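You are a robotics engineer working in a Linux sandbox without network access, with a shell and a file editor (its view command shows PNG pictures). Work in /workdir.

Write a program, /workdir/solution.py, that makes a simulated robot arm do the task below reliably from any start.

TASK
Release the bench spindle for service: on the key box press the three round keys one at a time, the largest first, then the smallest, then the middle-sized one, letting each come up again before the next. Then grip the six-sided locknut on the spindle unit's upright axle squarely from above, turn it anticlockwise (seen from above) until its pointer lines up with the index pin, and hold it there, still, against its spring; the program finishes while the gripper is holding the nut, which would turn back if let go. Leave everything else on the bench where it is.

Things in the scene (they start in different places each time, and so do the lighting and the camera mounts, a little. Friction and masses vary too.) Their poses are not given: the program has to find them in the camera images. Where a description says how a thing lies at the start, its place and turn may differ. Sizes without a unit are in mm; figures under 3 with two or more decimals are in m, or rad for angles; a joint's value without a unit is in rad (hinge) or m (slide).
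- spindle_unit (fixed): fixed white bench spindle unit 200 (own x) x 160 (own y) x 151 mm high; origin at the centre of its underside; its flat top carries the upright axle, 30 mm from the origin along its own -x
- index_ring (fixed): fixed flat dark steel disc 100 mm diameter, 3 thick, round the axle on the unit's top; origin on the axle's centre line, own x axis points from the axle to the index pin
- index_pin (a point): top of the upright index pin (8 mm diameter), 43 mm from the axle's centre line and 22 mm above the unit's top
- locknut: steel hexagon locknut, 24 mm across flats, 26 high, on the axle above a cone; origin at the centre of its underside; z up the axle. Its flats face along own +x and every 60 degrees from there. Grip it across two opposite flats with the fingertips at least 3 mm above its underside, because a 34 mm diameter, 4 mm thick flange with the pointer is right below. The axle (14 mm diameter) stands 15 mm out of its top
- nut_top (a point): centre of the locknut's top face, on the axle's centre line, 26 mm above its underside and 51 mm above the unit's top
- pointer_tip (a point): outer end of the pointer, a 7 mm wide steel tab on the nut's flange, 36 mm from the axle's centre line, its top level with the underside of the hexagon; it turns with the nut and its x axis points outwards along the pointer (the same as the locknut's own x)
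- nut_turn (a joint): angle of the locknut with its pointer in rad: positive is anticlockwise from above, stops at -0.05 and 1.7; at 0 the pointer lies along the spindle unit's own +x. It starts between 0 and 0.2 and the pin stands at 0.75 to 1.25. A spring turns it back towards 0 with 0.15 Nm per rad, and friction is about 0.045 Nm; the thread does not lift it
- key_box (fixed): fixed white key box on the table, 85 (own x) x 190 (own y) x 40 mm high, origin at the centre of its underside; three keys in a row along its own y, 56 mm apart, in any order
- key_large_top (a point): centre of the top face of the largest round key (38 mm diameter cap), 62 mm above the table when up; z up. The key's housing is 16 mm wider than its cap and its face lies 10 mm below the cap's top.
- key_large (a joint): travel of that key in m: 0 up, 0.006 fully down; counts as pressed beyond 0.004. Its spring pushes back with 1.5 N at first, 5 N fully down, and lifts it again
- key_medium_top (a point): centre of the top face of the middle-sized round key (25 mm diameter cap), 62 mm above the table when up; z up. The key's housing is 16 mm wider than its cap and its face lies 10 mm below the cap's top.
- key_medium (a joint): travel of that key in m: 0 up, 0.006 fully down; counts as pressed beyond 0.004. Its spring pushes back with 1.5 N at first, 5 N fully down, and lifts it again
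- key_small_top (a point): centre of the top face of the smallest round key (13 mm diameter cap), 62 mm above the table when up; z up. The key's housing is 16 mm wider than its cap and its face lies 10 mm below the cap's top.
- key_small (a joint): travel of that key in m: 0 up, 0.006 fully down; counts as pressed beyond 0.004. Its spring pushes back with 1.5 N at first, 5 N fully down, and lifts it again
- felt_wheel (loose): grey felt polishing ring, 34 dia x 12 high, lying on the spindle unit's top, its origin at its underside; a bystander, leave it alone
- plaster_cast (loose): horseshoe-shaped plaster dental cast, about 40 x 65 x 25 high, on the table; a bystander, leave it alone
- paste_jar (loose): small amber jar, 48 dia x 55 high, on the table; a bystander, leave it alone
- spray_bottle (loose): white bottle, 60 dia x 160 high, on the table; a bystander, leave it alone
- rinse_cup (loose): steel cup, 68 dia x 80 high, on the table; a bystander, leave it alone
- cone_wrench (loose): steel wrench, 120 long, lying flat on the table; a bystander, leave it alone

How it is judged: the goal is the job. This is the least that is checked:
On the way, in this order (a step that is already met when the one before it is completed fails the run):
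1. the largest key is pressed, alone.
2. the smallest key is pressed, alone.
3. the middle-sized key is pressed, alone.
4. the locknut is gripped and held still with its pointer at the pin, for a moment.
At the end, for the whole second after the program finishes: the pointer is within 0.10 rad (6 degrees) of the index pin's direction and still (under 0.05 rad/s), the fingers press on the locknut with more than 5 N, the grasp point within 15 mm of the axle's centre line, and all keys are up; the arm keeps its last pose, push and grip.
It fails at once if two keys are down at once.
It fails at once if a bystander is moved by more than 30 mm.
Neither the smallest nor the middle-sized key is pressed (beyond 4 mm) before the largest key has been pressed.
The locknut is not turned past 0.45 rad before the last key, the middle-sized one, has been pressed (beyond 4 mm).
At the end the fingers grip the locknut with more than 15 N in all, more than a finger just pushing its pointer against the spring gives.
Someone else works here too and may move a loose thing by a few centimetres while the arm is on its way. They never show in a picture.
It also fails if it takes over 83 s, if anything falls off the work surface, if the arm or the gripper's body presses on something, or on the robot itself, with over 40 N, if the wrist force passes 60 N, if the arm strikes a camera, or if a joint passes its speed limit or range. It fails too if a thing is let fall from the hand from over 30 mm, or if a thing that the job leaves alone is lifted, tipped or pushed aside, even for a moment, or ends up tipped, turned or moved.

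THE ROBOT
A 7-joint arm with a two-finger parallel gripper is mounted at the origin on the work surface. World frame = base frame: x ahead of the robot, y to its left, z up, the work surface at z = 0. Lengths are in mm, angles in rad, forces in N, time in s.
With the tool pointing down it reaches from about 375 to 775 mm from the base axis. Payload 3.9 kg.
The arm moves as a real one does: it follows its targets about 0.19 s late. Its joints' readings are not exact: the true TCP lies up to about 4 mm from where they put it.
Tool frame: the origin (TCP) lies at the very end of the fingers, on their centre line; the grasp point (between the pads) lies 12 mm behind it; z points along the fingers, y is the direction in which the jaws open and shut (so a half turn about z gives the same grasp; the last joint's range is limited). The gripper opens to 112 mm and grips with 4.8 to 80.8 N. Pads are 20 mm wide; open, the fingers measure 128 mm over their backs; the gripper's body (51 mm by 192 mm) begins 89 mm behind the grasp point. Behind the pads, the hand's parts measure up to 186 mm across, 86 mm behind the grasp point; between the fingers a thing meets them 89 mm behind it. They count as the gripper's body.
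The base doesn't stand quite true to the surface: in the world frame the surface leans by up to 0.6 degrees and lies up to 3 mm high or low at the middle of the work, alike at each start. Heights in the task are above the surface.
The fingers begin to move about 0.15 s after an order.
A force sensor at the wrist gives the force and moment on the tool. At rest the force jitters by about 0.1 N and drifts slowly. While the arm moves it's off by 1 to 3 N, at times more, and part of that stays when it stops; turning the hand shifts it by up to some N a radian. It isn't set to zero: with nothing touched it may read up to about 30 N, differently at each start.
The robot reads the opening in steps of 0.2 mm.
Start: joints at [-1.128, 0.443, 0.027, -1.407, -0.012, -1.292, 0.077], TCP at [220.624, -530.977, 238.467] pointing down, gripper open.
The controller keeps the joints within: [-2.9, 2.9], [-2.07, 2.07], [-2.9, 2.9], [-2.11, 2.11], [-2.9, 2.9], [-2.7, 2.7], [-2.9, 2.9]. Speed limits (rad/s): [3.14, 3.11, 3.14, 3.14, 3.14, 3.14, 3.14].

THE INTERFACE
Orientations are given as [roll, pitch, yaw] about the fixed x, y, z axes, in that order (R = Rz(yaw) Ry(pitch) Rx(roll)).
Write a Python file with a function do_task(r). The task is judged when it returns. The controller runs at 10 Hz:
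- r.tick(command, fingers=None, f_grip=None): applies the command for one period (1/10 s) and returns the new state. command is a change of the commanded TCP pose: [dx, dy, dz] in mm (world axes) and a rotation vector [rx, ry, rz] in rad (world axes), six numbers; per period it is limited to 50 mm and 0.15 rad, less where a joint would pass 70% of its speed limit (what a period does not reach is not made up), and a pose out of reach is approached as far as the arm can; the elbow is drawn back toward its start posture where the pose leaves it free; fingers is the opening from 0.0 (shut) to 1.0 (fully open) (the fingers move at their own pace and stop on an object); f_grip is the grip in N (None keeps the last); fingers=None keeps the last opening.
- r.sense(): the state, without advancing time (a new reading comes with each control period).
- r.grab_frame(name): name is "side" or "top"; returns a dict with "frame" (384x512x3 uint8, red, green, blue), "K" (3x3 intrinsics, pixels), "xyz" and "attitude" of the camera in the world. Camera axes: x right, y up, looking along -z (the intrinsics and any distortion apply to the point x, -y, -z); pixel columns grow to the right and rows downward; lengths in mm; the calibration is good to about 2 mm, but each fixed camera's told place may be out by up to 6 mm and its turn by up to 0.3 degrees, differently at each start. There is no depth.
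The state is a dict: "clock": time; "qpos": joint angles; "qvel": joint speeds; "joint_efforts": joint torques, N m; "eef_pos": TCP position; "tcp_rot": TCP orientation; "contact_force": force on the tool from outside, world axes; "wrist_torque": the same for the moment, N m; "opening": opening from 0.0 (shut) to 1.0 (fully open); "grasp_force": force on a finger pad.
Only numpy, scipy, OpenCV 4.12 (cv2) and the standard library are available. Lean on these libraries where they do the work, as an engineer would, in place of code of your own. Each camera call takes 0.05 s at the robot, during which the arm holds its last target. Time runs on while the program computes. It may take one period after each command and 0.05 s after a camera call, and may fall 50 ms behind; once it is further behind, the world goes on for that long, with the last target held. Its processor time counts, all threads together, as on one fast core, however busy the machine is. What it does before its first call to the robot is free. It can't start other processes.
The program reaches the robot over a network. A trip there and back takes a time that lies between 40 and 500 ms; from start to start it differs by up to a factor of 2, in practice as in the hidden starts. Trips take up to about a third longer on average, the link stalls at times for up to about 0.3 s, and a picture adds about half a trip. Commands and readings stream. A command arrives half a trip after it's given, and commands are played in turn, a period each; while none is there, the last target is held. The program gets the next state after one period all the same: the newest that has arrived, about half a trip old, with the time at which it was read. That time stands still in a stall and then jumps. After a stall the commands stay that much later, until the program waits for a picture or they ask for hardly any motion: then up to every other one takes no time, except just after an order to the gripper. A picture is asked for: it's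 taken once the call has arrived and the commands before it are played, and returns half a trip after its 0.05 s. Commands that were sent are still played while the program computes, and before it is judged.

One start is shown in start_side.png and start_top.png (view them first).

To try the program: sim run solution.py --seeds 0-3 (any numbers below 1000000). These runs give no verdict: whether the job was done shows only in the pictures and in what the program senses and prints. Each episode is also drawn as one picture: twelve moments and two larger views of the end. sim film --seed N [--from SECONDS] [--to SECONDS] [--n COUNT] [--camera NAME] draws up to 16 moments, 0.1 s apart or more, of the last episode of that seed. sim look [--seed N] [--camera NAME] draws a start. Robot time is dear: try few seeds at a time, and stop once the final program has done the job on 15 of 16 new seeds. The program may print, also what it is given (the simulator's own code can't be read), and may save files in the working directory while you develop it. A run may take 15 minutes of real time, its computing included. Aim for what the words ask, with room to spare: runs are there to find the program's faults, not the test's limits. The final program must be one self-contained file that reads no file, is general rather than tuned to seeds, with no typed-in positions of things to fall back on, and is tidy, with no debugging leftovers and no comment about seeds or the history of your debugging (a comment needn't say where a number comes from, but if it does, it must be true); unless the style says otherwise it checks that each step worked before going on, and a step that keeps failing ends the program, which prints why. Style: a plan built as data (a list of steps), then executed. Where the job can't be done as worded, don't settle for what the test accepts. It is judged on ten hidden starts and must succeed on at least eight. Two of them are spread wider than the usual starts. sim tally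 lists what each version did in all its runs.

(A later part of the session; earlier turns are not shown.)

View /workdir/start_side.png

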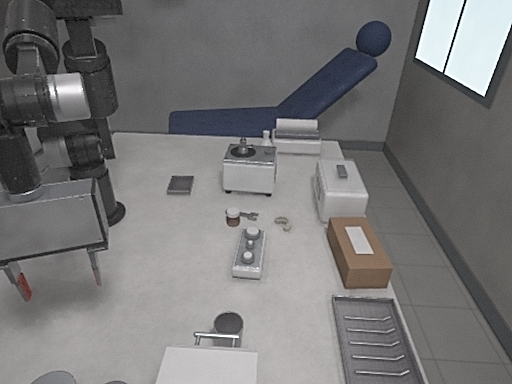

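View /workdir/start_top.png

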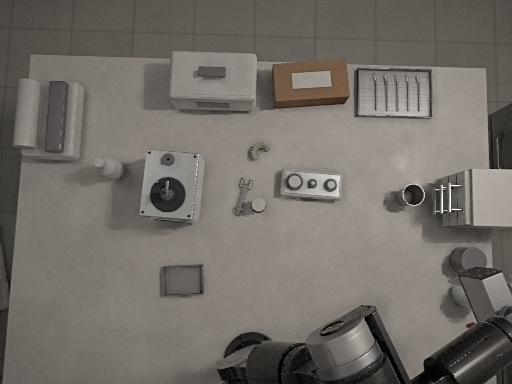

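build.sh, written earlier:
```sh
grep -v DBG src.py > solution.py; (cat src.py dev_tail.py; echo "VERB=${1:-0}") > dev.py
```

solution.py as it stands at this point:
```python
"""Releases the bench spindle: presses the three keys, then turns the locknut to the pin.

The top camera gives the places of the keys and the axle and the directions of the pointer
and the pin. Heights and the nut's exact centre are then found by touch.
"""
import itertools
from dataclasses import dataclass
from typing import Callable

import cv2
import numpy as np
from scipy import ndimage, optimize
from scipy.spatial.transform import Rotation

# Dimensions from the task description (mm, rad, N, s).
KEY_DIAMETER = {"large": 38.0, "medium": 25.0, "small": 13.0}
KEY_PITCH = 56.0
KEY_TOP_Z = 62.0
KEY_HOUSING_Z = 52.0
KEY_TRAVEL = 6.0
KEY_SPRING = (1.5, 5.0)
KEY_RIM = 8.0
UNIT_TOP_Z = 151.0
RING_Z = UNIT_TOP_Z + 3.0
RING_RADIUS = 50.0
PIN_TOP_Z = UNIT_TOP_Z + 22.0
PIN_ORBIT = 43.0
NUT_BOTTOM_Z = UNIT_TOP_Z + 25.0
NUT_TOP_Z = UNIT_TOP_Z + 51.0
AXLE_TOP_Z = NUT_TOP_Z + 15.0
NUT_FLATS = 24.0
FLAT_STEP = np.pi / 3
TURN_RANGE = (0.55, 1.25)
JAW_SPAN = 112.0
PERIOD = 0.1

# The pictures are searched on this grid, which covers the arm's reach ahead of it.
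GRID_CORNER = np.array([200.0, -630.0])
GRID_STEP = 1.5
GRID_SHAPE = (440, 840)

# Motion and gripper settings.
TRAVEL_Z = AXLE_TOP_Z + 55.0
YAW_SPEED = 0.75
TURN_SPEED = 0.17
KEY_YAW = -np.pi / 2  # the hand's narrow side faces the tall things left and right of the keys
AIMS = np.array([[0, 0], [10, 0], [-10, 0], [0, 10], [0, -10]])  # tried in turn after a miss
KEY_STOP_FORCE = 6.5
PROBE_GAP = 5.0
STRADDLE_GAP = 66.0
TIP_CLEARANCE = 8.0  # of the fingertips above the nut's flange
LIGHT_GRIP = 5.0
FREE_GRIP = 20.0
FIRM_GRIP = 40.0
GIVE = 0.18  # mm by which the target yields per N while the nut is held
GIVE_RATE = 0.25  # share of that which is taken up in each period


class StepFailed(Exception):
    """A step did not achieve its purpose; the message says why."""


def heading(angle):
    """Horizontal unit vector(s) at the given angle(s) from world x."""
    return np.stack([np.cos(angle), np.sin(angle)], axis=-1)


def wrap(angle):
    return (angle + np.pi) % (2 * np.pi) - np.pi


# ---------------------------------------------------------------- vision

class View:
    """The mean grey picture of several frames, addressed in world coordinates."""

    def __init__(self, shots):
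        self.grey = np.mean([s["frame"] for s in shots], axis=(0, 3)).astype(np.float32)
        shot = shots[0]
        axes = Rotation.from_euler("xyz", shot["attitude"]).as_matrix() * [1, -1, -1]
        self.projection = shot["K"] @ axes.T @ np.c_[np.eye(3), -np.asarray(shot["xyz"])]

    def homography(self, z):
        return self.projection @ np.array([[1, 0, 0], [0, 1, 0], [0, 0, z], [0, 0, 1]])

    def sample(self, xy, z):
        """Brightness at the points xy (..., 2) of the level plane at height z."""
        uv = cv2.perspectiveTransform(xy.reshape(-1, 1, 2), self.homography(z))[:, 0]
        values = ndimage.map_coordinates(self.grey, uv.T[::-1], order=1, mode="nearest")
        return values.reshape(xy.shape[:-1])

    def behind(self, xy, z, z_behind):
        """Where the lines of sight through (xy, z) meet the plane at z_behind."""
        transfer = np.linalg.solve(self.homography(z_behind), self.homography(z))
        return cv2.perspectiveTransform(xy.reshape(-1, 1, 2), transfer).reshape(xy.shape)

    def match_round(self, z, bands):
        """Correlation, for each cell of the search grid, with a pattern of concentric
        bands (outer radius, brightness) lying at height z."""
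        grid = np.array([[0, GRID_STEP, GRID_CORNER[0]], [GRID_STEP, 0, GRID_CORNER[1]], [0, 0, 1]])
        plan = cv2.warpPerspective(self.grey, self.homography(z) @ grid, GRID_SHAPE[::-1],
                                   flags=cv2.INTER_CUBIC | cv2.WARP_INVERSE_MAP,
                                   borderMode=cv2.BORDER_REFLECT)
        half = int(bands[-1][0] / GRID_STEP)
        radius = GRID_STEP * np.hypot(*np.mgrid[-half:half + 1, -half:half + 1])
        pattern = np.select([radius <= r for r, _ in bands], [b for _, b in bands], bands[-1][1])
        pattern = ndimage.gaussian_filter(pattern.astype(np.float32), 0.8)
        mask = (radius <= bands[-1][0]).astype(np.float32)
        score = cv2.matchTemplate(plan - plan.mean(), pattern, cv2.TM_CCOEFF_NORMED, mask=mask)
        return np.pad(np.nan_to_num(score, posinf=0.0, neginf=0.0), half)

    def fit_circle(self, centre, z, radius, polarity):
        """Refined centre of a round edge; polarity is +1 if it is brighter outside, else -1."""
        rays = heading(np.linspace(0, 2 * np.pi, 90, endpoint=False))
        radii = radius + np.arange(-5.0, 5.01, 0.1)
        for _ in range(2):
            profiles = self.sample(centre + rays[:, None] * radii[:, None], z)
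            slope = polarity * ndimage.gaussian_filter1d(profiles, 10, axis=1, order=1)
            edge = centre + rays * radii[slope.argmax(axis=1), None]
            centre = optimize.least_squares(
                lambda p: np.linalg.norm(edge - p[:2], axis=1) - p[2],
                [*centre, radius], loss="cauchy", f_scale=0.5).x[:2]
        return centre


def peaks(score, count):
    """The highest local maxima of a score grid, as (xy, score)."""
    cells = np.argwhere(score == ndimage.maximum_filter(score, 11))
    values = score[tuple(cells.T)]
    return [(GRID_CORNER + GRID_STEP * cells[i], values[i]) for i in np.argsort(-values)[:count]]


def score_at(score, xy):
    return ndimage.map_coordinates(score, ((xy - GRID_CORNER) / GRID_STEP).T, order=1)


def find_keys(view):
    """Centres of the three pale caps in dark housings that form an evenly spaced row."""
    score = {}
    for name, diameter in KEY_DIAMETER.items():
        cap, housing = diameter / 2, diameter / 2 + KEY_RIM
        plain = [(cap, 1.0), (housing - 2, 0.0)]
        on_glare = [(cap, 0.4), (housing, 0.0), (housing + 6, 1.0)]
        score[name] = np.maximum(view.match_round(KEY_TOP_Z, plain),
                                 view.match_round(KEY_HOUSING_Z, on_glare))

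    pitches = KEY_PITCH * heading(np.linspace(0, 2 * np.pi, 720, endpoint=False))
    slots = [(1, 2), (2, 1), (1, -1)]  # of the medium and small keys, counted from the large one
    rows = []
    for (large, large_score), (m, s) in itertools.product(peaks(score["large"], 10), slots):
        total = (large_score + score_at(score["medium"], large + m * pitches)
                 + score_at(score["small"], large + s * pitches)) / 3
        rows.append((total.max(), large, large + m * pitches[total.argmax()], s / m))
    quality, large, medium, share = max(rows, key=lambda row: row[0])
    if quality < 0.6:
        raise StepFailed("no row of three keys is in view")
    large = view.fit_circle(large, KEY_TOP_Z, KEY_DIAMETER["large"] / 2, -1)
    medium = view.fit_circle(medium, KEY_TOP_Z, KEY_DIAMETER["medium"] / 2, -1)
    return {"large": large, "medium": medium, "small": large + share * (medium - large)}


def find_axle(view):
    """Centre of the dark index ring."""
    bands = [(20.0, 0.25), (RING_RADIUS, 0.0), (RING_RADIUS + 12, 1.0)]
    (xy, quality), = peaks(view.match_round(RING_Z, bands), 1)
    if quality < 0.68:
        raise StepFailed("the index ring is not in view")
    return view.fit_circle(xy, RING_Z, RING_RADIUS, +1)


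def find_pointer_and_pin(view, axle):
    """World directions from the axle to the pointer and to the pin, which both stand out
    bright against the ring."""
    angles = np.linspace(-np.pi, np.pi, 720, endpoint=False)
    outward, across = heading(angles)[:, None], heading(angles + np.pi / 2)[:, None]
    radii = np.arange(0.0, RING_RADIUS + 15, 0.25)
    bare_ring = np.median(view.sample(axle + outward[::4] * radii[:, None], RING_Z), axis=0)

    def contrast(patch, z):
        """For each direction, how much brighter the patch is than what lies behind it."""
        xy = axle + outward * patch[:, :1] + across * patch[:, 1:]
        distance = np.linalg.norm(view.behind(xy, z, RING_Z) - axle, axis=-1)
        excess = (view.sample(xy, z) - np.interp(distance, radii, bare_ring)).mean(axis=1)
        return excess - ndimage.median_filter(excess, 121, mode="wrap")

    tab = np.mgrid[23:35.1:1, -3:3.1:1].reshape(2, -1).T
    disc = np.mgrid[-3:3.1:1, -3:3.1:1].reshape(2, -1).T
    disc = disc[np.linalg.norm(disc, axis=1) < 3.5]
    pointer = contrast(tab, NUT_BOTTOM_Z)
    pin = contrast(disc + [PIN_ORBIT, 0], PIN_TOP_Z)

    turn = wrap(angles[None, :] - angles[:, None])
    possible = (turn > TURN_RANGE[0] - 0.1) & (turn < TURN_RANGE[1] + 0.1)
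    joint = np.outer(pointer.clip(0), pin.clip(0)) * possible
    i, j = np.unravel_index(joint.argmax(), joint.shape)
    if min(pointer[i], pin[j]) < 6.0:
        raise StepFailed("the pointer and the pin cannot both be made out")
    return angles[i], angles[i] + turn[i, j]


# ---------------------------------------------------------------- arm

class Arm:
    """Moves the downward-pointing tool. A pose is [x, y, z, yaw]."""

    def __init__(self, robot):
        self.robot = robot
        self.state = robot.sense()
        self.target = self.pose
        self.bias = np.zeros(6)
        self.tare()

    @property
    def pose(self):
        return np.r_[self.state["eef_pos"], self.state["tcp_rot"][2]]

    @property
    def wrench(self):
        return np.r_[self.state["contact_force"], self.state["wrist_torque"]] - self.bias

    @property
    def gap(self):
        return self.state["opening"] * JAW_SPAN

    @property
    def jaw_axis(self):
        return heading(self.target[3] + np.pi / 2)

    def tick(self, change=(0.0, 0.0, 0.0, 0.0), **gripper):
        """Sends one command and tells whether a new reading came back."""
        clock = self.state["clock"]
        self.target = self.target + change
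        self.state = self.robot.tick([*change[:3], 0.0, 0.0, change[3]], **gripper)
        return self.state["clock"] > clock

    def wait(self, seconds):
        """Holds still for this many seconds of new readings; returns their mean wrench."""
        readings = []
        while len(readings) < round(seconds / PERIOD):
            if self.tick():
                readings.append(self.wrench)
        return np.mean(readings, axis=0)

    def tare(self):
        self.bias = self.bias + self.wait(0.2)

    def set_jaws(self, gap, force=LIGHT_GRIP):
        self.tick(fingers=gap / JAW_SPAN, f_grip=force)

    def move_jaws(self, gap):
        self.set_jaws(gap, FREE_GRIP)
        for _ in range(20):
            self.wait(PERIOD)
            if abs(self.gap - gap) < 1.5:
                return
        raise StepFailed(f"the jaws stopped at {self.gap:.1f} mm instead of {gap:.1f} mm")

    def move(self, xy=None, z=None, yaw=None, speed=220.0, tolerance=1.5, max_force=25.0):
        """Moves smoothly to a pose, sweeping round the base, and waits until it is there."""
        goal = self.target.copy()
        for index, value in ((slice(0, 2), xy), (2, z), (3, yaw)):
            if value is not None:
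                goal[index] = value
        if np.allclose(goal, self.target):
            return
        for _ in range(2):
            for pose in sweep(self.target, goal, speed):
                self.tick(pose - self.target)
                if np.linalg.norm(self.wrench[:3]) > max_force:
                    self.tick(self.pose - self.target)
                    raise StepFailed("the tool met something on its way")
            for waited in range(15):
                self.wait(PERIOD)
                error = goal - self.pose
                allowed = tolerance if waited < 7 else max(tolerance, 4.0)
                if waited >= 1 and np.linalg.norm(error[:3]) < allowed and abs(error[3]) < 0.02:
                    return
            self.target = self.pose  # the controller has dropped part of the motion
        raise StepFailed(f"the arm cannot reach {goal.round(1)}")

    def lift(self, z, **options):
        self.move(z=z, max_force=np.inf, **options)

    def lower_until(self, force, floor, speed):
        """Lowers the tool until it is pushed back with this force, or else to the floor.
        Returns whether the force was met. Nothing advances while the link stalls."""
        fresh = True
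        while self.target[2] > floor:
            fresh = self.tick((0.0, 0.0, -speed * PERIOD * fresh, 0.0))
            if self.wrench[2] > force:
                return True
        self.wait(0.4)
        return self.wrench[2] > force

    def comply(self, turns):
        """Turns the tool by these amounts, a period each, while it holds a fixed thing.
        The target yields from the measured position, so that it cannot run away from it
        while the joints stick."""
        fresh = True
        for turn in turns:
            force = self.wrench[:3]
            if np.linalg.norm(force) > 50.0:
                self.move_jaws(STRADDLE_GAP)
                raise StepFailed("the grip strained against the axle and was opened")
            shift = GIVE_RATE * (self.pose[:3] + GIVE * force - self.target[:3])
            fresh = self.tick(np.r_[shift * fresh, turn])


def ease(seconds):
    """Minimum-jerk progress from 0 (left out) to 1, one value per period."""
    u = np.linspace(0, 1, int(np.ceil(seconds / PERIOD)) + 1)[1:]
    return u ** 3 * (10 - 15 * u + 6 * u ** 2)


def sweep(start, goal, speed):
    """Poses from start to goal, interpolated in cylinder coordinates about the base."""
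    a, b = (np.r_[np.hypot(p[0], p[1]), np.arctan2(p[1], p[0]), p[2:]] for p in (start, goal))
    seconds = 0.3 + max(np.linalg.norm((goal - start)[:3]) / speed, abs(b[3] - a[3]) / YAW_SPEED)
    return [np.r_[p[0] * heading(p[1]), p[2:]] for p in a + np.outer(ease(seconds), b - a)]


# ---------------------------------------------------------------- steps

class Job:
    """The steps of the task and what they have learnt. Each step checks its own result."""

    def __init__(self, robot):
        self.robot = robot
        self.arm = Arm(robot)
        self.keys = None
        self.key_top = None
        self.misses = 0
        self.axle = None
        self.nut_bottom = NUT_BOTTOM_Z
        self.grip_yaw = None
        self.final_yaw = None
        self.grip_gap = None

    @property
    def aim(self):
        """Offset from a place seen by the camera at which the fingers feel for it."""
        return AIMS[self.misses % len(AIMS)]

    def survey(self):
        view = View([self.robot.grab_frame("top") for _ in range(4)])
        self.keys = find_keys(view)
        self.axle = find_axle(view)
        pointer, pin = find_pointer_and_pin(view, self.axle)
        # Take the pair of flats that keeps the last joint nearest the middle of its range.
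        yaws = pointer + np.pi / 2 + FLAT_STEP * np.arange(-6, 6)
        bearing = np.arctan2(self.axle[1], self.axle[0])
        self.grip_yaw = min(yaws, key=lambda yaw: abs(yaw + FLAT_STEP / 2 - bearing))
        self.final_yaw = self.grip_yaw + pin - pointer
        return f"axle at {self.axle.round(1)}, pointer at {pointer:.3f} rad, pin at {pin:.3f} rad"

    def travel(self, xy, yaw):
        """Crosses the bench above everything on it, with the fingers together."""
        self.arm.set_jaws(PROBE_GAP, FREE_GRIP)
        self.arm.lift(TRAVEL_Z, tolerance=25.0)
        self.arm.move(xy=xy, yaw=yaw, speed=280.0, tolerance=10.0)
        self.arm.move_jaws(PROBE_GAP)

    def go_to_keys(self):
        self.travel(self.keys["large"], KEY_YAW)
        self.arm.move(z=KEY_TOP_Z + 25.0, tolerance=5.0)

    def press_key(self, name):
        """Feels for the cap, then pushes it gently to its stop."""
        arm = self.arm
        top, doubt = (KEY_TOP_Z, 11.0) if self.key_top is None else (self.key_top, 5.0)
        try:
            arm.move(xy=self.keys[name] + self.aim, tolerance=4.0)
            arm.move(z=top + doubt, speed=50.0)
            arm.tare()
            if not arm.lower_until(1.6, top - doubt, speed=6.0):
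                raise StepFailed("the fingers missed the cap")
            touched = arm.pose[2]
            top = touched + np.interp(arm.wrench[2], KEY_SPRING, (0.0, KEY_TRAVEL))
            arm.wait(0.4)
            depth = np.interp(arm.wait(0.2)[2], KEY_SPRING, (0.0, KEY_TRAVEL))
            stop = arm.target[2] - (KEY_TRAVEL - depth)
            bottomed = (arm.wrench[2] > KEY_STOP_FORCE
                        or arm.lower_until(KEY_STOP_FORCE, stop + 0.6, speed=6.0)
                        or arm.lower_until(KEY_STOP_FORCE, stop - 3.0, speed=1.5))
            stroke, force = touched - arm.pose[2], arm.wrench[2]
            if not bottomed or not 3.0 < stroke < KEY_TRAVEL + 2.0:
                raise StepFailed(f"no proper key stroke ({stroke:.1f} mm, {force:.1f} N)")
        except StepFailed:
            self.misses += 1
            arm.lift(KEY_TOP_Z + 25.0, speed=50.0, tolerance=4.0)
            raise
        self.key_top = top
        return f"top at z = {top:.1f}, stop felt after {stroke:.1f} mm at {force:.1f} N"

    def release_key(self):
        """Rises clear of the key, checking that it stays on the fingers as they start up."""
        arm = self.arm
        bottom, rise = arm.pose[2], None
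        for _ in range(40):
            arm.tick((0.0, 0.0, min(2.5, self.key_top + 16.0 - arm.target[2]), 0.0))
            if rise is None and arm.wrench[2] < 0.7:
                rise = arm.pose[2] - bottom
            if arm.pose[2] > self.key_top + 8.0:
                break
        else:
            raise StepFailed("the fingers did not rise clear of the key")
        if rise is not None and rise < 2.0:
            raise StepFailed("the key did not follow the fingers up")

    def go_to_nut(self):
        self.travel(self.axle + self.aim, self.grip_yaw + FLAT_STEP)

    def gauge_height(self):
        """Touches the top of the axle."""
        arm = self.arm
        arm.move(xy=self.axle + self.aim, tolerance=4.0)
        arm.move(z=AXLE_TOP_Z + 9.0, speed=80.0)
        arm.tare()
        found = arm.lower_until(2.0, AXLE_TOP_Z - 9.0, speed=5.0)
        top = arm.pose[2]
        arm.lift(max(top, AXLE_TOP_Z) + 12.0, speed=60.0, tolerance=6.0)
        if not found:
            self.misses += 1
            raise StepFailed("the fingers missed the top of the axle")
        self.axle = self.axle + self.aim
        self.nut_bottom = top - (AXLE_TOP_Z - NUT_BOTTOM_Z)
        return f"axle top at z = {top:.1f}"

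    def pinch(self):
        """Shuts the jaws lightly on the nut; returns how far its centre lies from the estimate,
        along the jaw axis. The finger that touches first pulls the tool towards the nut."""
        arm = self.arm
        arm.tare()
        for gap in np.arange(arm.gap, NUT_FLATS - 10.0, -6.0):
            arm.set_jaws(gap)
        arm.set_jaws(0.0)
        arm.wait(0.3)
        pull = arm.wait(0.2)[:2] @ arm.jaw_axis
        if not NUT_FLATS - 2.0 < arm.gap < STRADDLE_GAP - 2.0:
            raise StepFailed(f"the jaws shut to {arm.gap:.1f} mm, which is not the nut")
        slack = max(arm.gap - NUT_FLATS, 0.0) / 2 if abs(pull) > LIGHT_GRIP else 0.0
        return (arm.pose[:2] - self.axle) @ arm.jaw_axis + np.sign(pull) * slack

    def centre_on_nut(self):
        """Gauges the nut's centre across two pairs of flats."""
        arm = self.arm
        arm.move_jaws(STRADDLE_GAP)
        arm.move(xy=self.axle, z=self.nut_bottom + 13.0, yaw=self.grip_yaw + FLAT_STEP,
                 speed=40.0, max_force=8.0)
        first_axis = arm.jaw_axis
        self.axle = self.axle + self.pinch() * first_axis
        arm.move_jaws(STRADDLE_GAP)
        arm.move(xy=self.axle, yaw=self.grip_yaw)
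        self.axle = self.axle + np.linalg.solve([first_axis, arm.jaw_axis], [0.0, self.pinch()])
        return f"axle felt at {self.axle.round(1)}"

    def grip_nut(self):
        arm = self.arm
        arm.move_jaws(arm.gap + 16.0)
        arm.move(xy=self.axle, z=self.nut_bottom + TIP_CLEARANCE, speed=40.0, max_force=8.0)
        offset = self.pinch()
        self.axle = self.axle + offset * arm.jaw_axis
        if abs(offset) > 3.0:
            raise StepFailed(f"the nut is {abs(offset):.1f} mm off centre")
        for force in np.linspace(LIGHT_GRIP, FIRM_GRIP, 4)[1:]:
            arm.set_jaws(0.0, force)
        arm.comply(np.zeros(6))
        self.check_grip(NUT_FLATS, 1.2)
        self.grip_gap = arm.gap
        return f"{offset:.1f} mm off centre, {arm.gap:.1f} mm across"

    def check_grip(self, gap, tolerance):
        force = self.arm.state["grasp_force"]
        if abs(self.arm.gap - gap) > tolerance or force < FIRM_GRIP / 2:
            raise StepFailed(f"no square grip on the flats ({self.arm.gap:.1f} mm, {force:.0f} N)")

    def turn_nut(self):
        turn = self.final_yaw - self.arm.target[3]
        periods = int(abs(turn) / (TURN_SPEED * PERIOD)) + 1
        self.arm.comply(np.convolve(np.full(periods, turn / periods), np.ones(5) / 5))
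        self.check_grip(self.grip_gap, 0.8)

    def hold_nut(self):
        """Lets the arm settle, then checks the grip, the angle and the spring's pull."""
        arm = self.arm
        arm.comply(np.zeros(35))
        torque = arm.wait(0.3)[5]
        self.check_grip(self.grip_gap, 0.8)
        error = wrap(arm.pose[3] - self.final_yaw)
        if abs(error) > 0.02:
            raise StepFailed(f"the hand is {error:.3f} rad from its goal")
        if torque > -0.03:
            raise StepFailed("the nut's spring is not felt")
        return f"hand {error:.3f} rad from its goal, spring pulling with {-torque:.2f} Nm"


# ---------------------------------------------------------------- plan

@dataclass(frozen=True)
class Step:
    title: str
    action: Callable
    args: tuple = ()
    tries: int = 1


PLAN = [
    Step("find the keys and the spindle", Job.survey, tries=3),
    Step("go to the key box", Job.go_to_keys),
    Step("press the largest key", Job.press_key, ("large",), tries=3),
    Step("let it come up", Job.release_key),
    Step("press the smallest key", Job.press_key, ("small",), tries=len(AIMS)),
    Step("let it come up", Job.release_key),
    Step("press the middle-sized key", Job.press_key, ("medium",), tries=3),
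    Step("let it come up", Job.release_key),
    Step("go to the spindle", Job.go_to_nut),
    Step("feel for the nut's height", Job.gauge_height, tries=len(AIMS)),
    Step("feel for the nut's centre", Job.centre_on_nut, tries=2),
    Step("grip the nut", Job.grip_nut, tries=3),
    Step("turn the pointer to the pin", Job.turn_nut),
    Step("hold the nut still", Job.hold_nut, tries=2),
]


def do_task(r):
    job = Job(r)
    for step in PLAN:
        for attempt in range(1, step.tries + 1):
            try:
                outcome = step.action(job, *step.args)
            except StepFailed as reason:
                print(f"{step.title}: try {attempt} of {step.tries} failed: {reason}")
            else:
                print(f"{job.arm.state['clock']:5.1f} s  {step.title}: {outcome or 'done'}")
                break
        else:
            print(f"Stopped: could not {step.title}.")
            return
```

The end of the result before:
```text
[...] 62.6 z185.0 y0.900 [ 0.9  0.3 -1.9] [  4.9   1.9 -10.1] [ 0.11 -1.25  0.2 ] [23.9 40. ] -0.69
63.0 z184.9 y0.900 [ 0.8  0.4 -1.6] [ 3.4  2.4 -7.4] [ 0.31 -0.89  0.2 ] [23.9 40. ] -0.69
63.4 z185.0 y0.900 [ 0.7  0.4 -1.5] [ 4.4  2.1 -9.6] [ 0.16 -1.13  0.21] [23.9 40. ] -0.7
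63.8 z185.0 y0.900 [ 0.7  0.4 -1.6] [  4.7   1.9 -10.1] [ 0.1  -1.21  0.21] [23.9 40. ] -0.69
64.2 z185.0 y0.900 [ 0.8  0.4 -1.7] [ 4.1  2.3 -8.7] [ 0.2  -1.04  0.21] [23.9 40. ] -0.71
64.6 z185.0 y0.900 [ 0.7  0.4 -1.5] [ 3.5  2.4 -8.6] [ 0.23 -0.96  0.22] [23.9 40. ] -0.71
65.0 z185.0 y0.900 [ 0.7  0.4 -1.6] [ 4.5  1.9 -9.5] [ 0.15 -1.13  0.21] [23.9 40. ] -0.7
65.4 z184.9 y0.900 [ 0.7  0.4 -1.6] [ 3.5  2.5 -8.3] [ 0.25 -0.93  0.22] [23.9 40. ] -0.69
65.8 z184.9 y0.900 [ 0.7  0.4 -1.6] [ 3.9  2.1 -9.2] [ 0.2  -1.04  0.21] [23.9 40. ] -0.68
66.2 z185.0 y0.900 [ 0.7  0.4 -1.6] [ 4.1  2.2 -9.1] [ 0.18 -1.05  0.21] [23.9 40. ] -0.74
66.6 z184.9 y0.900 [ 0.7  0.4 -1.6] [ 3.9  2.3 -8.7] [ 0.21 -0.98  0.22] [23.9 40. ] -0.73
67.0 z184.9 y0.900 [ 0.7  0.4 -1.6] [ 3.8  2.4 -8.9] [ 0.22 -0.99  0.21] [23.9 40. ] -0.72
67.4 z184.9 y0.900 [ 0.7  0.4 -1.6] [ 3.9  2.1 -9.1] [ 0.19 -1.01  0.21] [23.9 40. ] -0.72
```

```bash
cd /workdir; python3 - <<'E'
s=open('src.py').read()
def rep(a,b):
    global s
    assert s.count(a)==1,a
    s=s.replace(a,b)
rep("    def move_jaws(self, gap):\n        self.set_jaws(gap, FREE_GRIP)","    def move_jaws(self, gap, force=LIGHT_GRIP):\n        self.set_jaws(gap, force)")
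rep("self.arm.move_jaws(PROBE_GAP)","self.arm.move_jaws(PROBE_GAP, FREE_GRIP)")
s=s.replace("FREE_GRIP","PROBE_GRIP")
rep("arm.move_jaws(arm.gap + 16.0)","arm.move_jaws(max(arm.gap, NUT_FLATS) + 16.0)")
rep('''        while the joints stick."""
        fresh = True
''','''        while the joints stick. Returns the yaw and the last joint's torque in each period."""
        fresh, trace = True, []
''')
rep('''shift * fresh, turn])
''','''shift * fresh, turn])
            trace.append((self.pose[3], self.state["joint_efforts"][-1]))
        return np.array(trace)
''')
rep("        self.arm.comply(np.convolve(np.full(periods, turn / periods), np.ones(5) / 5))\n",
"""        trace = self.arm.comply(np.convolve(np.full(periods, turn / periods), np.ones(5) / 5))
        yaws, torques = trace[trace[:, 0] > self.grip_yaw + 0.05].T
        self.spring_rate = -np.polyfit(yaws, torques, 1)[0]
""")
rep("        self.grip_gap = None\n","        self.grip_gap = None\n        self.spring_rate = None\n")
rep("        torque = arm.wait(0.3)[5]\n","")
rep("if torque > -0.03:","if self.spring_rate < NUT_SPRING / 4:")
rep("spring pulling with {-torque:.2f} Nm","spring felt at {self.spring_rate:.2f} Nm/rad")
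rep("FLAT_STEP = np.pi / 3\n","FLAT_STEP = np.pi / 3\nNUT_SPRING = 0.15  # Nm per rad\n")
rep("        print('  rise',rise) #DBG\n","")
open('src.py','w').write(s)
E
sh build.sh; (cat dev.py; cat <<'E'
_k,_a=find_keys,find_axle; OFF=np.array([14.,0.])
find_keys=lambda v:{n:x+OFF for n,x in _k(v).items()}
def _shift(j): j.axle=j.axle+OFF
PLAN.insert(1,Step('inject',_shift))
E
) > exp.py; sim run exp.py --seeds 0; sim run dev.py --seeds 124
```

```text
seed 0: ran (22.22 s, 0.34 s of it while the program computed)
  peaks (forces smoothed over 0.04 s; joint_speed as a share of its limit): {'wrist_N': 15.52, 'joint_speed': 0.37}
  printed:
      0.4 s  find the keys and the spindle: axle at [532.4 208.3], pointer at -0.253 rad, pin at 0.846 rad
      0.4 s  inject: done
      6.4 s  go to the key box: done
     12.0 s  press the largest key: top at z = 62.5, stop felt after 5.6 mm at 7.1 N
     13.0 s  let it come up: done
     18.8 s  press the smallest key: top at z = 62.3, stop felt after 6.1 mm at 6.8 N
    let it come up: try 1 of 1 failed: the key did not follow the fingers up
    Stopped: could not let it come up.
    end [ 0.11  0.03  0.09 -0.   -0.02  0.01] 4.972560214094558 [-0.2   0.52 -0.04 -1.77  0.03 -0.85  1.31] [ 0.    -0.05   0.001  0.03   0.001 -0.049  0.003]
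seed 0 drawn, picture: /workdir/pics/film_18_0.png
1 run
seed 124: ran (65.45 s, 0.33 s of it while the program computed)
  peaks (forces smoothed over 0.04 s; joint_speed as a share of its limit): {'wrist_N': 22.67, 'joint_speed': 0.55}
  printed:
      0.3 s  find the keys and the spindle: axle at [ 536.5 -182.7], pointer at 0.157 rad, pin at 1.422 rad
      9.6 s  go to the key box: done
     15.1 s  press the largest key: top at z = 60.9, stop felt after 5.6 mm at 6.7 N
     16.1 s  let it come up: done
     22.3 s  press the smallest key: top at z = 61.1, stop felt after 6.1 mm at 6.8 N
     23.4 s  let it come up: done
     29.1 s  press the middle-sized key: top at z = 60.7, stop felt after 5.6 mm at 7.1 N
     30.2 s  let it come up: done
     35.5 s  go to the spindle: done
     39.8 s  feel for the nut's height: axle top at z = 217.8
      pinch gap 35.0 pull 10.1 defl 1.82 [-8.6   5.99  6.53  1.39  1.95  0.04]
      pinch gap 23.9 pull -5.3 defl -1.96 [-1.53 -5.13 -1.34 -1.18  0.31  0.05]
     48.1 s  feel for the nut's centre: axle felt at [ 530.1 -178.4]
      pinch gap 23.9 pull -0.5 defl -0.10 [ 0.24 -0.63 -0.3  -0.13 -0.07  0.01]
     51.8 s  grip the nut: -0.1 mm off centre, 23.9 mm across
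     59.7 s  turn the pointer to the pin: done
     63.2 s  hold the nut still: hand -0.000 rad from its goal, spring felt at 0.16 Nm/rad
    end [ 1.1  -1.49 -4.44 -0.74 -0.56  0.26] 23.91564674397859 [-0.27  0.45  0.03 -1.54 -0.01 -1.15 -1.14] [ 0.002  0.004 -0.012  0.003  0.007 -0.003 -0.004]
seed 124 drawn, picture: /workdir/pics/film_19_124.png
1 run
```

```bash
cd /workdir; python3 - <<'E'
s=open('src.py').read()
i=s.index("    def release_key");j=s.index("    def go_to_nut")
s=s[:i]+'''    def release_key(self):
        """Rises until the fingers are clear of the cap and carry no load."""
        arm = self.arm
        bottom, followed = arm.pose[2], True
        for _ in range(40):
            arm.tick((0.0, 0.0, min(2.5, self.key_top + 16.0 - arm.target[2]), 0.0))
            if arm.pose[2] < bottom + 2.0 and arm.wrench[2] < 0.7:
                followed = False
            if arm.pose[2] > self.key_top + 8.0 and abs(arm.wrench[2]) < 3.0:
                return "fingers clear" + ("" if followed else ", but they lost the cap early")
        raise StepFailed("the fingers did not come clear of the key")

'''+s[j:]
open('src.py','w').write(s)
E
sh build.sh; (cat dev.py; cat <<'E'
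_k,_a=find_keys,find_axle; OFF=np.array([17.,0.])
find_keys=lambda v:{n:x+OFF for n,x in _k(v).items()}
def _shift(j): j.axle=j.axle+OFF
PLAN.insert(1,Step('inject',_shift))
E
) > exp.py; sim run exp.py --seeds 0; cat solution.py
```

```text
seed 0: ran (72.33 s, 0.34 s of it while the program computed)
  peaks (forces smoothed over 0.04 s; joint_speed as a share of its limit): {'wrist_N': 28.11, 'joint_speed': 0.37}
  printed:
      0.4 s  find the keys and the spindle: axle at [532.4 208.3], pointer at -0.253 rad, pin at 0.846 rad
      0.4 s  inject: done
      6.4 s  go to the key box: done
     12.0 s  press the largest key: top at z = 62.6, stop felt after 5.5 mm at 7.2 N
     13.0 s  let it come up: fingers clear
    press the smallest key: try 1 of 5 failed: the fingers missed the cap
    press the smallest key: try 2 of 5 failed: the fingers missed the cap
     28.8 s  press the smallest key: top at z = 62.3, stop felt after 5.4 mm at 6.6 N
     29.8 s  let it come up: fingers clear
     35.0 s  press the middle-sized key: top at z = 62.9, stop felt after 5.4 mm at 6.7 N
     36.0 s  let it come up: fingers clear
     42.1 s  go to the spindle: done
     47.0 s  feel for the nut's height: axle top at z = 216.4
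      pinch gap 44.8 pull 10.2 defl 2.01 [-10.84  -1.11   3.95  -0.24   2.44   0.04]
      pinch gap 23.9 pull -2.0 defl -0.79 [ 0.59 -2.11  0.26 -0.43 -0.11 -0.02]
     55.8 s  feel for the nut's centre: axle felt at [527.1 210.5]
      pinch gap 23.9 pull 0.9 defl -0.12 [ 0.98  1.28 -7.53  0.22 -0.26 -0.04]
     59.6 s  grip the nut: -0.1 mm off centre, 23.9 mm across
     66.5 s  turn the pointer to the pin: done
     70.0 s  hold the nut still: hand 0.002 rad from its goal, spring felt at 0.15 Nm/rad
    end [  1.59   6.82 -10.84   1.89  -0.34  -0.2 ] 23.91564674397859 [ 0.42  0.46  0.04 -1.53 -0.02 -1.15 -0.91] [ 0.008  0.    -0.011 -0.001  0.004  0.001 -0.007]
seed 0 drawn, picture: /workdir/pics/film_20_0.png
1 run
"""Releases the bench spindle: presses the three keys, then turns the locknut to the pin.

The top camera gives the places of the keys and the axle and the directions of the pointer
and the pin. Heights and the nut's exact centre are then found by touch.
"""
import itertools
from dataclasses import dataclass
from typing import Callable

import cv2
import numpy as np
from scipy import ndimage, optimize
from scipy.spatial.transform import Rotation

# Dimensions from the task description (mm, rad, N, s).
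KEY_DIAMETER = {"large": 38.0, "medium": 25.0, "small": 13.0}
KEY_PITCH = 56.0
KEY_TOP_Z = 62.0
KEY_HOUSING_Z = 52.0
KEY_TRAVEL = 6.0
KEY_SPRING = (1.5, 5.0)
KEY_RIM = 8.0
UNIT_TOP_Z = 151.0
RING_Z = UNIT_TOP_Z + 3.0
RING_RADIUS = 50.0
PIN_TOP_Z = UNIT_TOP_Z + 22.0
PIN_ORBIT = 43.0
NUT_BOTTOM_Z = UNIT_TOP_Z + 25.0
NUT_TOP_Z = UNIT_TOP_Z + 51.0
AXLE_TOP_Z = NUT_TOP_Z + 15.0
NUT_FLATS = 24.0
FLAT_STEP = np.pi / 3
NUT_SPRING = 0.15  # Nm per rad
TURN_RANGE = (0.55, 1.25)
JAW_SPAN = 112.0
PERIOD = 0.1

# The pictures are searched on this grid, which covers the arm's reach ahead of it.
GRID_CORNER = np.array([200.0, -630.0])
GRID_STEP = 1.5
GRID_SHAPE = (440, 840)

# Motion and gripper settings.
TRAVEL_Z = AXLE_TOP_Z + 55.0
YAW_SPEED = 0.75
TURN_SPEED = 0.17
KEY_YAW = -np.pi / 2  # the hand's narrow side faces the tall things left and right of the keys
AIMS = np.array([[0, 0], [10, 0], [-10, 0], [0, 10], [0, -10]])  # tried in turn after a miss
KEY_STOP_FORCE = 6.5
PROBE_GAP = 5.0
STRADDLE_GAP = 66.0
TIP_CLEARANCE = 8.0  # of the fingertips above the nut's flange
LIGHT_GRIP = 5.0
PROBE_GRIP = 20.0
FIRM_GRIP = 40.0
GIVE = 0.18  # mm by which the target yields per N while the nut is held
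GIVE_RATE = 0.25  # share of that which is taken up in each period


class StepFailed(Exception):
    """A step did not achieve its purpose; the message says why."""


def heading(angle):
    """Horizontal unit vector(s) at the given angle(s) from world x."""
    return np.stack([np.cos(angle), np.sin(angle)], axis=-1)


def wrap(angle):
    return (angle + np.pi) % (2 * np.pi) - np.pi


# ---------------------------------------------------------------- vision

class View:
    """The mean grey picture of several frames, addressed in world coordinates."""

    def __init__(self, shots):
        self.grey = np.mean([s["frame"] for s in shots], axis=(0, 3)).astype(np.float32)
        shot = shots[0]
        axes = Rotation.from_euler("xyz", shot["attitude"]).as_matrix() * [1, -1, -1]
        self.projection = shot["K"] @ axes.T @ np.c_[np.eye(3), -np.asarray(shot["xyz"])]

    def homography(self, z):
        return self.projection @ np.array([[1, 0, 0], [0, 1, 0], [0, 0, z], [0, 0, 1]])

    def sample(self, xy, z):
        """Brightness at the points xy (..., 2) of the level plane at height z."""
        uv = cv2.perspectiveTransform(xy.reshape(-1, 1, 2), self.homography(z))[:, 0]
        values = ndimage.map_coordinates(self.grey, uv.T[::-1], order=1, mode="nearest")
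        return values.reshape(xy.shape[:-1])

    def behind(self, xy, z, z_behind):
        """Where the lines of sight through (xy, z) meet the plane at z_behind."""
        transfer = np.linalg.solve(self.homography(z_behind), self.homography(z))
        return cv2.perspectiveTransform(xy.reshape(-1, 1, 2), transfer).reshape(xy.shape)

    def match_round(self, z, bands):
        """Correlation, for each cell of the search grid, with a pattern of concentric
        bands (outer radius, brightness) lying at height z."""
        grid = np.array([[0, GRID_STEP, GRID_CORNER[0]], [GRID_STEP, 0, GRID_CORNER[1]], [0, 0, 1]])
        plan = cv2.warpPerspective(self.grey, self.homography(z) @ grid, GRID_SHAPE[::-1],
                                   flags=cv2.INTER_CUBIC | cv2.WARP_INVERSE_MAP,
                                   borderMode=cv2.BORDER_REFLECT)
        half = int(bands[-1][0] / GRID_STEP)
        radius = GRID_STEP * np.hypot(*np.mgrid[-half:half + 1, -half:half + 1])
        pattern = np.select([radius <= r for r, _ in bands], [b for _, b in bands], bands[-1][1])
        pattern = ndimage.gaussian_filter(pattern.astype(np.float32), 0.8)
        mask = (radius <= bands[-1][0]).astype(np.float32)
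        score = cv2.matchTemplate(plan - plan.mean(), pattern, cv2.TM_CCOEFF_NORMED, mask=mask)
        return np.pad(np.nan_to_num(score, posinf=0.0, neginf=0.0), half)

    def fit_circle(self, centre, z, radius, polarity):
        """Refined centre of a round edge; polarity is +1 if it is brighter outside, else -1."""
        rays = heading(np.linspace(0, 2 * np.pi, 90, endpoint=False))
        radii = radius + np.arange(-5.0, 5.01, 0.1)
        for _ in range(2):
            profiles = self.sample(centre + rays[:, None] * radii[:, None], z)
            slope = polarity * ndimage.gaussian_filter1d(profiles, 10, axis=1, order=1)
            edge = centre + rays * radii[slope.argmax(axis=1), None]
            centre = optimize.least_squares(
                lambda p: np.linalg.norm(edge - p[:2], axis=1) - p[2],
                [*centre, radius], loss="cauchy", f_scale=0.5).x[:2]
        return centre


def peaks(score, count):
    """The highest local maxima of a score grid, as (xy, score)."""
    cells = np.argwhere(score == ndimage.maximum_filter(score, 11))
    values = score[tuple(cells.T)]
    return [(GRID_CORNER + GRID_STEP * cells[i], values[i]) for i in np.argsort(-values)[:count]]


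def score_at(score, xy):
    return ndimage.map_coordinates(score, ((xy - GRID_CORNER) / GRID_STEP).T, order=1)


def find_keys(view):
    """Centres of the three pale caps in dark housings that form an evenly spaced row."""
    score = {}
    for name, diameter in KEY_DIAMETER.items():
        cap, housing = diameter / 2, diameter / 2 + KEY_RIM
        plain = [(cap, 1.0), (housing - 2, 0.0)]
        on_glare = [(cap, 0.4), (housing, 0.0), (housing + 6, 1.0)]
        score[name] = np.maximum(view.match_round(KEY_TOP_Z, plain),
                                 view.match_round(KEY_HOUSING_Z, on_glare))

    pitches = KEY_PITCH * heading(np.linspace(0, 2 * np.pi, 720, endpoint=False))
    slots = [(1, 2), (2, 1), (1, -1)]  # of the medium and small keys, counted from the large one
    rows = []
    for (large, large_score), (m, s) in itertools.product(peaks(score["large"], 10), slots):
        total = (large_score + score_at(score["medium"], large + m * pitches)
                 + score_at(score["small"], large + s * pitches)) / 3
        rows.append((total.max(), large, large + m * pitches[total.argmax()], s / m))
    quality, large, medium, share = max(rows, key=lambda row: row[0])
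    if quality < 0.6:
        raise StepFailed("no row of three keys is in view")
    large = view.fit_circle(large, KEY_TOP_Z, KEY_DIAMETER["large"] / 2, -1)
    medium = view.fit_circle(medium, KEY_TOP_Z, KEY_DIAMETER["medium"] / 2, -1)
    return {"large": large, "medium": medium, "small": large + share * (medium - large)}


def find_axle(view):
    """Centre of the dark index ring."""
    bands = [(20.0, 0.25), (RING_RADIUS, 0.0), (RING_RADIUS + 12, 1.0)]
    (xy, quality), = peaks(view.match_round(RING_Z, bands), 1)
    if quality < 0.68:
        raise StepFailed("the index ring is not in view")
    return view.fit_circle(xy, RING_Z, RING_RADIUS, +1)


def find_pointer_and_pin(view, axle):
    """World directions from the axle to the pointer and to the pin, which both stand out
    bright against the ring."""
    angles = np.linspace(-np.pi, np.pi, 720, endpoint=False)
    outward, across = heading(angles)[:, None], heading(angles + np.pi / 2)[:, None]
    radii = np.arange(0.0, RING_RADIUS + 15, 0.25)
    bare_ring = np.median(view.sample(axle + outward[::4] * radii[:, None], RING_Z), axis=0)

    def contrast(patch, z):
        """For each direction, how much brighter the patch is than what lies behind it."""
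        xy = axle + outward * patch[:, :1] + across * patch[:, 1:]
        distance = np.linalg.norm(view.behind(xy, z, RING_Z) - axle, axis=-1)
        excess = (view.sample(xy, z) - np.interp(distance, radii, bare_ring)).mean(axis=1)
        return excess - ndimage.median_filter(excess, 121, mode="wrap")

    tab = np.mgrid[23:35.1:1, -3:3.1:1].reshape(2, -1).T
    disc = np.mgrid[-3:3.1:1, -3:3.1:1].reshape(2, -1).T
    disc = disc[np.linalg.norm(disc, axis=1) < 3.5]
    pointer = contrast(tab, NUT_BOTTOM_Z)
    pin = contrast(disc + [PIN_ORBIT, 0], PIN_TOP_Z)

    turn = wrap(angles[None, :] - angles[:, None])
    possible = (turn > TURN_RANGE[0] - 0.1) & (turn < TURN_RANGE[1] + 0.1)
    joint = np.outer(pointer.clip(0), pin.clip(0)) * possible
    i, j = np.unravel_index(joint.argmax(), joint.shape)
    if min(pointer[i], pin[j]) < 6.0:
        raise StepFailed("the pointer and the pin cannot both be made out")
    return angles[i], angles[i] + turn[i, j]


# ---------------------------------------------------------------- arm

class Arm:
    """Moves the downward-pointing tool. A pose is [x, y, z, yaw]."""

    def __init__(self, robot):
        self.robot = robot
        self.state = robot.sense()
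        self.target = self.pose
        self.bias = np.zeros(6)
        self.tare()

    @property
    def pose(self):
        return np.r_[self.state["eef_pos"], self.state["tcp_rot"][2]]

    @property
    def wrench(self):
        return np.r_[self.state["contact_force"], self.state["wrist_torque"]] - self.bias

    @property
    def gap(self):
        return self.state["opening"] * JAW_SPAN

    @property
    def jaw_axis(self):
        return heading(self.target[3] + np.pi / 2)

    def tick(self, change=(0.0, 0.0, 0.0, 0.0), **gripper):
        """Sends one command and tells whether a new reading came back."""
        clock = self.state["clock"]
        self.target = self.target + change
        self.state = self.robot.tick([*change[:3], 0.0, 0.0, change[3]], **gripper)
        return self.state["clock"] > clock

    def wait(self, seconds):
        """Holds still for this many seconds of new readings; returns their mean wrench."""
        readings = []
        while len(readings) < round(seconds / PERIOD):
            if self.tick():
                readings.append(self.wrench)
        return np.mean(readings, axis=0)

    def tare(self):
        self.bias = self.bias + self.wait(0.2)

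    def set_jaws(self, gap, force=LIGHT_GRIP):
        self.tick(fingers=gap / JAW_SPAN, f_grip=force)

    def move_jaws(self, gap, force=LIGHT_GRIP):
        self.set_jaws(gap, force)
        for _ in range(20):
            self.wait(PERIOD)
            if abs(self.gap - gap) < 1.5:
                return
        raise StepFailed(f"the jaws stopped at {self.gap:.1f} mm instead of {gap:.1f} mm")

    def move(self, xy=None, z=None, yaw=None, speed=220.0, tolerance=1.5, max_force=25.0):
        """Moves smoothly to a pose, sweeping round the base, and waits until it is there."""
        goal = self.target.copy()
        for index, value in ((slice(0, 2), xy), (2, z), (3, yaw)):
            if value is not None:
                goal[index] = value
        if np.allclose(goal, self.target):
            return
        for _ in range(2):
            for pose in sweep(self.target, goal, speed):
                self.tick(pose - self.target)
                if np.linalg.norm(self.wrench[:3]) > max_force:
                    self.tick(self.pose - self.target)
                    raise StepFailed("the tool met something on its way")
            for waited in range(15):
                self.wait(PERIOD)
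                error = goal - self.pose
                allowed = tolerance if waited < 7 else max(tolerance, 4.0)
                if waited >= 1 and np.linalg.norm(error[:3]) < allowed and abs(error[3]) < 0.02:
                    return
            self.target = self.pose  # the controller has dropped part of the motion
        raise StepFailed(f"the arm cannot reach {goal.round(1)}")

    def lift(self, z, **options):
        self.move(z=z, max_force=np.inf, **options)

    def lower_until(self, force, floor, speed):
        """Lowers the tool until it is pushed back with this force, or else to the floor.
        Returns whether the force was met. Nothing advances while the link stalls."""
        fresh = True
        while self.target[2] > floor:
            fresh = self.tick((0.0, 0.0, -speed * PERIOD * fresh, 0.0))
            if self.wrench[2] > force:
                return True
        self.wait(0.4)
        return self.wrench[2] > force

    def comply(self, turns):
        """Turns the tool by these amounts, a period each, while it holds a fixed thing.
        The target yields from the measured position, so that it cannot run away from it
        while the joints stick. Returns the yaw and the last joint's torque in each period."""
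        fresh, trace = True, []
        for turn in turns:
            force = self.wrench[:3]
            if np.linalg.norm(force) > 50.0:
                self.move_jaws(STRADDLE_GAP)
                raise StepFailed("the grip strained against the axle and was opened")
            shift = GIVE_RATE * (self.pose[:3] + GIVE * force - self.target[:3])
            fresh = self.tick(np.r_[shift * fresh, turn])
            trace.append((self.pose[3], self.state["joint_efforts"][-1]))
        return np.array(trace)


def ease(seconds):
    """Minimum-jerk progress from 0 (left out) to 1, one value per period."""
    u = np.linspace(0, 1, int(np.ceil(seconds / PERIOD)) + 1)[1:]
    return u ** 3 * (10 - 15 * u + 6 * u ** 2)


def sweep(start, goal, speed):
    """Poses from start to goal, interpolated in cylinder coordinates about the base."""
    a, b = (np.r_[np.hypot(p[0], p[1]), np.arctan2(p[1], p[0]), p[2:]] for p in (start, goal))
    seconds = 0.3 + max(np.linalg.norm((goal - start)[:3]) / speed, abs(b[3] - a[3]) / YAW_SPEED)
    return [np.r_[p[0] * heading(p[1]), p[2:]] for p in a + np.outer(ease(seconds), b - a)]


# ---------------------------------------------------------------- steps

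class Job:
    """The steps of the task and what they have learnt. Each step checks its own result."""

    def __init__(self, robot):
        self.robot = robot
        self.arm = Arm(robot)
        self.keys = None
        self.key_top = None
        self.misses = 0
        self.axle = None
        self.nut_bottom = NUT_BOTTOM_Z
        self.grip_yaw = None
        self.final_yaw = None
        self.grip_gap = None
        self.spring_rate = None

    @property
    def aim(self):
        """Offset from a place seen by the camera at which the fingers feel for it."""
        return AIMS[self.misses % len(AIMS)]

    def survey(self):
        view = View([self.robot.grab_frame("top") for _ in range(4)])
        self.keys = find_keys(view)
        self.axle = find_axle(view)
        pointer, pin = find_pointer_and_pin(view, self.axle)
        # Take the pair of flats that keeps the last joint nearest the middle of its range.
        yaws = pointer + np.pi / 2 + FLAT_STEP * np.arange(-6, 6)
        bearing = np.arctan2(self.axle[1], self.axle[0])
        self.grip_yaw = min(yaws, key=lambda yaw: abs(yaw + FLAT_STEP / 2 - bearing))
        self.final_yaw = self.grip_yaw + pin - pointer
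        return f"axle at {self.axle.round(1)}, pointer at {pointer:.3f} rad, pin at {pin:.3f} rad"

    def travel(self, xy, yaw):
        """Crosses the bench above everything on it, with the fingers together."""
        self.arm.set_jaws(PROBE_GAP, PROBE_GRIP)
        self.arm.lift(TRAVEL_Z, tolerance=25.0)
        self.arm.move(xy=xy, yaw=yaw, speed=280.0, tolerance=10.0)
        self.arm.move_jaws(PROBE_GAP, PROBE_GRIP)

    def go_to_keys(self):
        self.travel(self.keys["large"], KEY_YAW)
        self.arm.move(z=KEY_TOP_Z + 25.0, tolerance=5.0)

    def press_key(self, name):
        """Feels for the cap, then pushes it gently to its stop."""
        arm = self.arm
        top, doubt = (KEY_TOP_Z, 11.0) if self.key_top is None else (self.key_top, 5.0)
        try:
            arm.move(xy=self.keys[name] + self.aim, tolerance=4.0)
            arm.move(z=top + doubt, speed=50.0)
            arm.tare()
            if not arm.lower_until(1.6, top - doubt, speed=6.0):
                raise StepFailed("the fingers missed the cap")
            touched = arm.pose[2]
            top = touched + np.interp(arm.wrench[2], KEY_SPRING, (0.0, KEY_TRAVEL))
            arm.wait(0.4)
            depth = np.interp(arm.wait(0.2)[2], KEY_SPRING, (0.0, KEY_TRAVEL))
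            stop = arm.target[2] - (KEY_TRAVEL - depth)
            bottomed = (arm.wrench[2] > KEY_STOP_FORCE
                        or arm.lower_until(KEY_STOP_FORCE, stop + 0.6, speed=6.0)
                        or arm.lower_until(KEY_STOP_FORCE, stop - 3.0, speed=1.5))
            stroke, force = touched - arm.pose[2], arm.wrench[2]
            if not bottomed or not 3.0 < stroke < KEY_TRAVEL + 2.0:
                raise StepFailed(f"no proper key stroke ({stroke:.1f} mm, {force:.1f} N)")
        except StepFailed:
            self.misses += 1
            arm.lift(KEY_TOP_Z + 25.0, speed=50.0, tolerance=4.0)
            raise
        self.key_top = top
        return f"top at z = {top:.1f}, stop felt after {stroke:.1f} mm at {force:.1f} N"

    def release_key(self):
        """Rises until the fingers are clear of the cap and carry no load."""
        arm = self.arm
        bottom, followed = arm.pose[2], True
        for _ in range(40):
            arm.tick((0.0, 0.0, min(2.5, self.key_top + 16.0 - arm.target[2]), 0.0))
            if arm.pose[2] < bottom + 2.0 and arm.wrench[2] < 0.7:
                followed = False
            if arm.pose[2] > self.key_top + 8.0 and abs(arm.wrench[2]) < 3.0:
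                return "fingers clear" + ("" if followed else ", but they lost the cap early")
        raise StepFailed("the fingers did not come clear of the key")

    def go_to_nut(self):
        self.travel(self.axle + self.aim, self.grip_yaw + FLAT_STEP)

    def gauge_height(self):
        """Touches the top of the axle."""
        arm = self.arm
        arm.move(xy=self.axle + self.aim, tolerance=4.0)
        arm.move(z=AXLE_TOP_Z + 9.0, speed=80.0)
        arm.tare()
        found = arm.lower_until(2.0, AXLE_TOP_Z - 9.0, speed=5.0)
        top = arm.pose[2]
        arm.lift(max(top, AXLE_TOP_Z) + 12.0, speed=60.0, tolerance=6.0)
        if not found:
            self.misses += 1
            raise StepFailed("the fingers missed the top of the axle")
        self.axle = self.axle + self.aim
        self.nut_bottom = top - (AXLE_TOP_Z - NUT_BOTTOM_Z)
        return f"axle top at z = {top:.1f}"

    def pinch(self):
        """Shuts the jaws lightly on the nut; returns how far its centre lies from the estimate,
        along the jaw axis. The finger that touches first pulls the tool towards the nut."""
        arm = self.arm
        arm.tare()
        for gap in np.arange(arm.gap, NUT_FLATS - 10.0, -6.0):
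            arm.set_jaws(gap)
        arm.set_jaws(0.0)
        arm.wait(0.3)
        pull = arm.wait(0.2)[:2] @ arm.jaw_axis
        if not NUT_FLATS - 2.0 < arm.gap < STRADDLE_GAP - 2.0:
            raise StepFailed(f"the jaws shut to {arm.gap:.1f} mm, which is not the nut")
        slack = max(arm.gap - NUT_FLATS, 0.0) / 2 if abs(pull) > LIGHT_GRIP else 0.0
        return (arm.pose[:2] - self.axle) @ arm.jaw_axis + np.sign(pull) * slack

    def centre_on_nut(self):
        """Gauges the nut's centre across two pairs of flats."""
        arm = self.arm
        arm.move_jaws(STRADDLE_GAP)
        arm.move(xy=self.axle, z=self.nut_bottom + 13.0, yaw=self.grip_yaw + FLAT_STEP,
                 speed=40.0, max_force=8.0)
        first_axis = arm.jaw_axis
        self.axle = self.axle + self.pinch() * first_axis
        arm.move_jaws(STRADDLE_GAP)
        arm.move(xy=self.axle, yaw=self.grip_yaw)
        self.axle = self.axle + np.linalg.solve([first_axis, arm.jaw_axis], [0.0, self.pinch()])
        return f"axle felt at {self.axle.round(1)}"

    def grip_nut(self):
        arm = self.arm
        arm.move_jaws(max(arm.gap, NUT_FLATS) + 16.0)
        arm.move(xy=self.axle, z=self.nut_bottom + TIP_CLEARANCE, speed=40.0, max_force=8.0)
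        offset = self.pinch()
        self.axle = self.axle + offset * arm.jaw_axis
        if abs(offset) > 3.0:
            raise StepFailed(f"the nut is {abs(offset):.1f} mm off centre")
        for force in np.linspace(LIGHT_GRIP, FIRM_GRIP, 4)[1:]:
            arm.set_jaws(0.0, force)
        arm.comply(np.zeros(6))
        self.check_grip(NUT_FLATS, 1.2)
        self.grip_gap = arm.gap
        return f"{offset:.1f} mm off centre, {arm.gap:.1f} mm across"

    def check_grip(self, gap, tolerance):
        force = self.arm.state["grasp_force"]
        if abs(self.arm.gap - gap) > tolerance or force < FIRM_GRIP / 2:
            raise StepFailed(f"no square grip on the flats ({self.arm.gap:.1f} mm, {force:.0f} N)")

    def turn_nut(self):
        turn = self.final_yaw - self.arm.target[3]
        periods = int(abs(turn) / (TURN_SPEED * PERIOD)) + 1
        trace = self.arm.comply(np.convolve(np.full(periods, turn / periods), np.ones(5) / 5))
        yaws, torques = trace[trace[:, 0] > self.grip_yaw + 0.05].T
        self.spring_rate = -np.polyfit(yaws, torques, 1)[0]
        self.check_grip(self.grip_gap, 0.8)

    def hold_nut(self):
        """Lets the arm settle, then checks the grip, the angle and the spring's pull."""
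        arm = self.arm
        arm.comply(np.zeros(35))
        self.check_grip(self.grip_gap, 0.8)
        error = wrap(arm.pose[3] - self.final_yaw)
        if abs(error) > 0.02:
            raise StepFailed(f"the hand is {error:.3f} rad from its goal")
        if self.spring_rate < NUT_SPRING / 4:
            raise StepFailed("the nut's spring is not felt")
        return f"hand {error:.3f} rad from its goal, spring felt at {self.spring_rate:.2f} Nm/rad"


# ---------------------------------------------------------------- plan

@dataclass(frozen=True)
class Step:
    title: str
    action: Callable
    args: tuple = ()
    tries: int = 1


PLAN = [
    Step("find the keys and the spindle", Job.survey, tries=3),
    Step("go to the key box", Job.go_to_keys),
    Step("press the largest key", Job.press_key, ("large",), tries=3),
    Step("let it come up", Job.release_key),
    Step("press the smallest key", Job.press_key, ("small",), tries=len(AIMS)),
    Step("let it come up", Job.release_key),
    Step("press the middle-sized key", Job.press_key, ("medium",), tries=3),
    Step("let it come up", Job.release_key),
    Step("go to the spindle", Job.go_to_nut),
    Step("feel for the nut's height", Job.gauge_height, tries=len(AIMS)),
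    Step("feel for the nut's centre", Job.centre_on_nut, tries=2),
    Step("grip the nut", Job.grip_nut, tries=3),
    Step("turn the pointer to the pin", Job.turn_nut),
    Step("hold the nut still", Job.hold_nut, tries=2),
]


def do_task(r):
    job = Job(r)
    for step in PLAN:
        for attempt in range(1, step.tries + 1):
            try:
                outcome = step.action(job, *step.args)
            except StepFailed as reason:
                print(f"{step.title}: try {attempt} of {step.tries} failed: {reason}")
            else:
                print(f"{job.arm.state['clock']:5.1f} s  {step.title}: {outcome or 'done'}")
                break
        else:
            print(f"Stopped: could not {step.title}.")
            return
```

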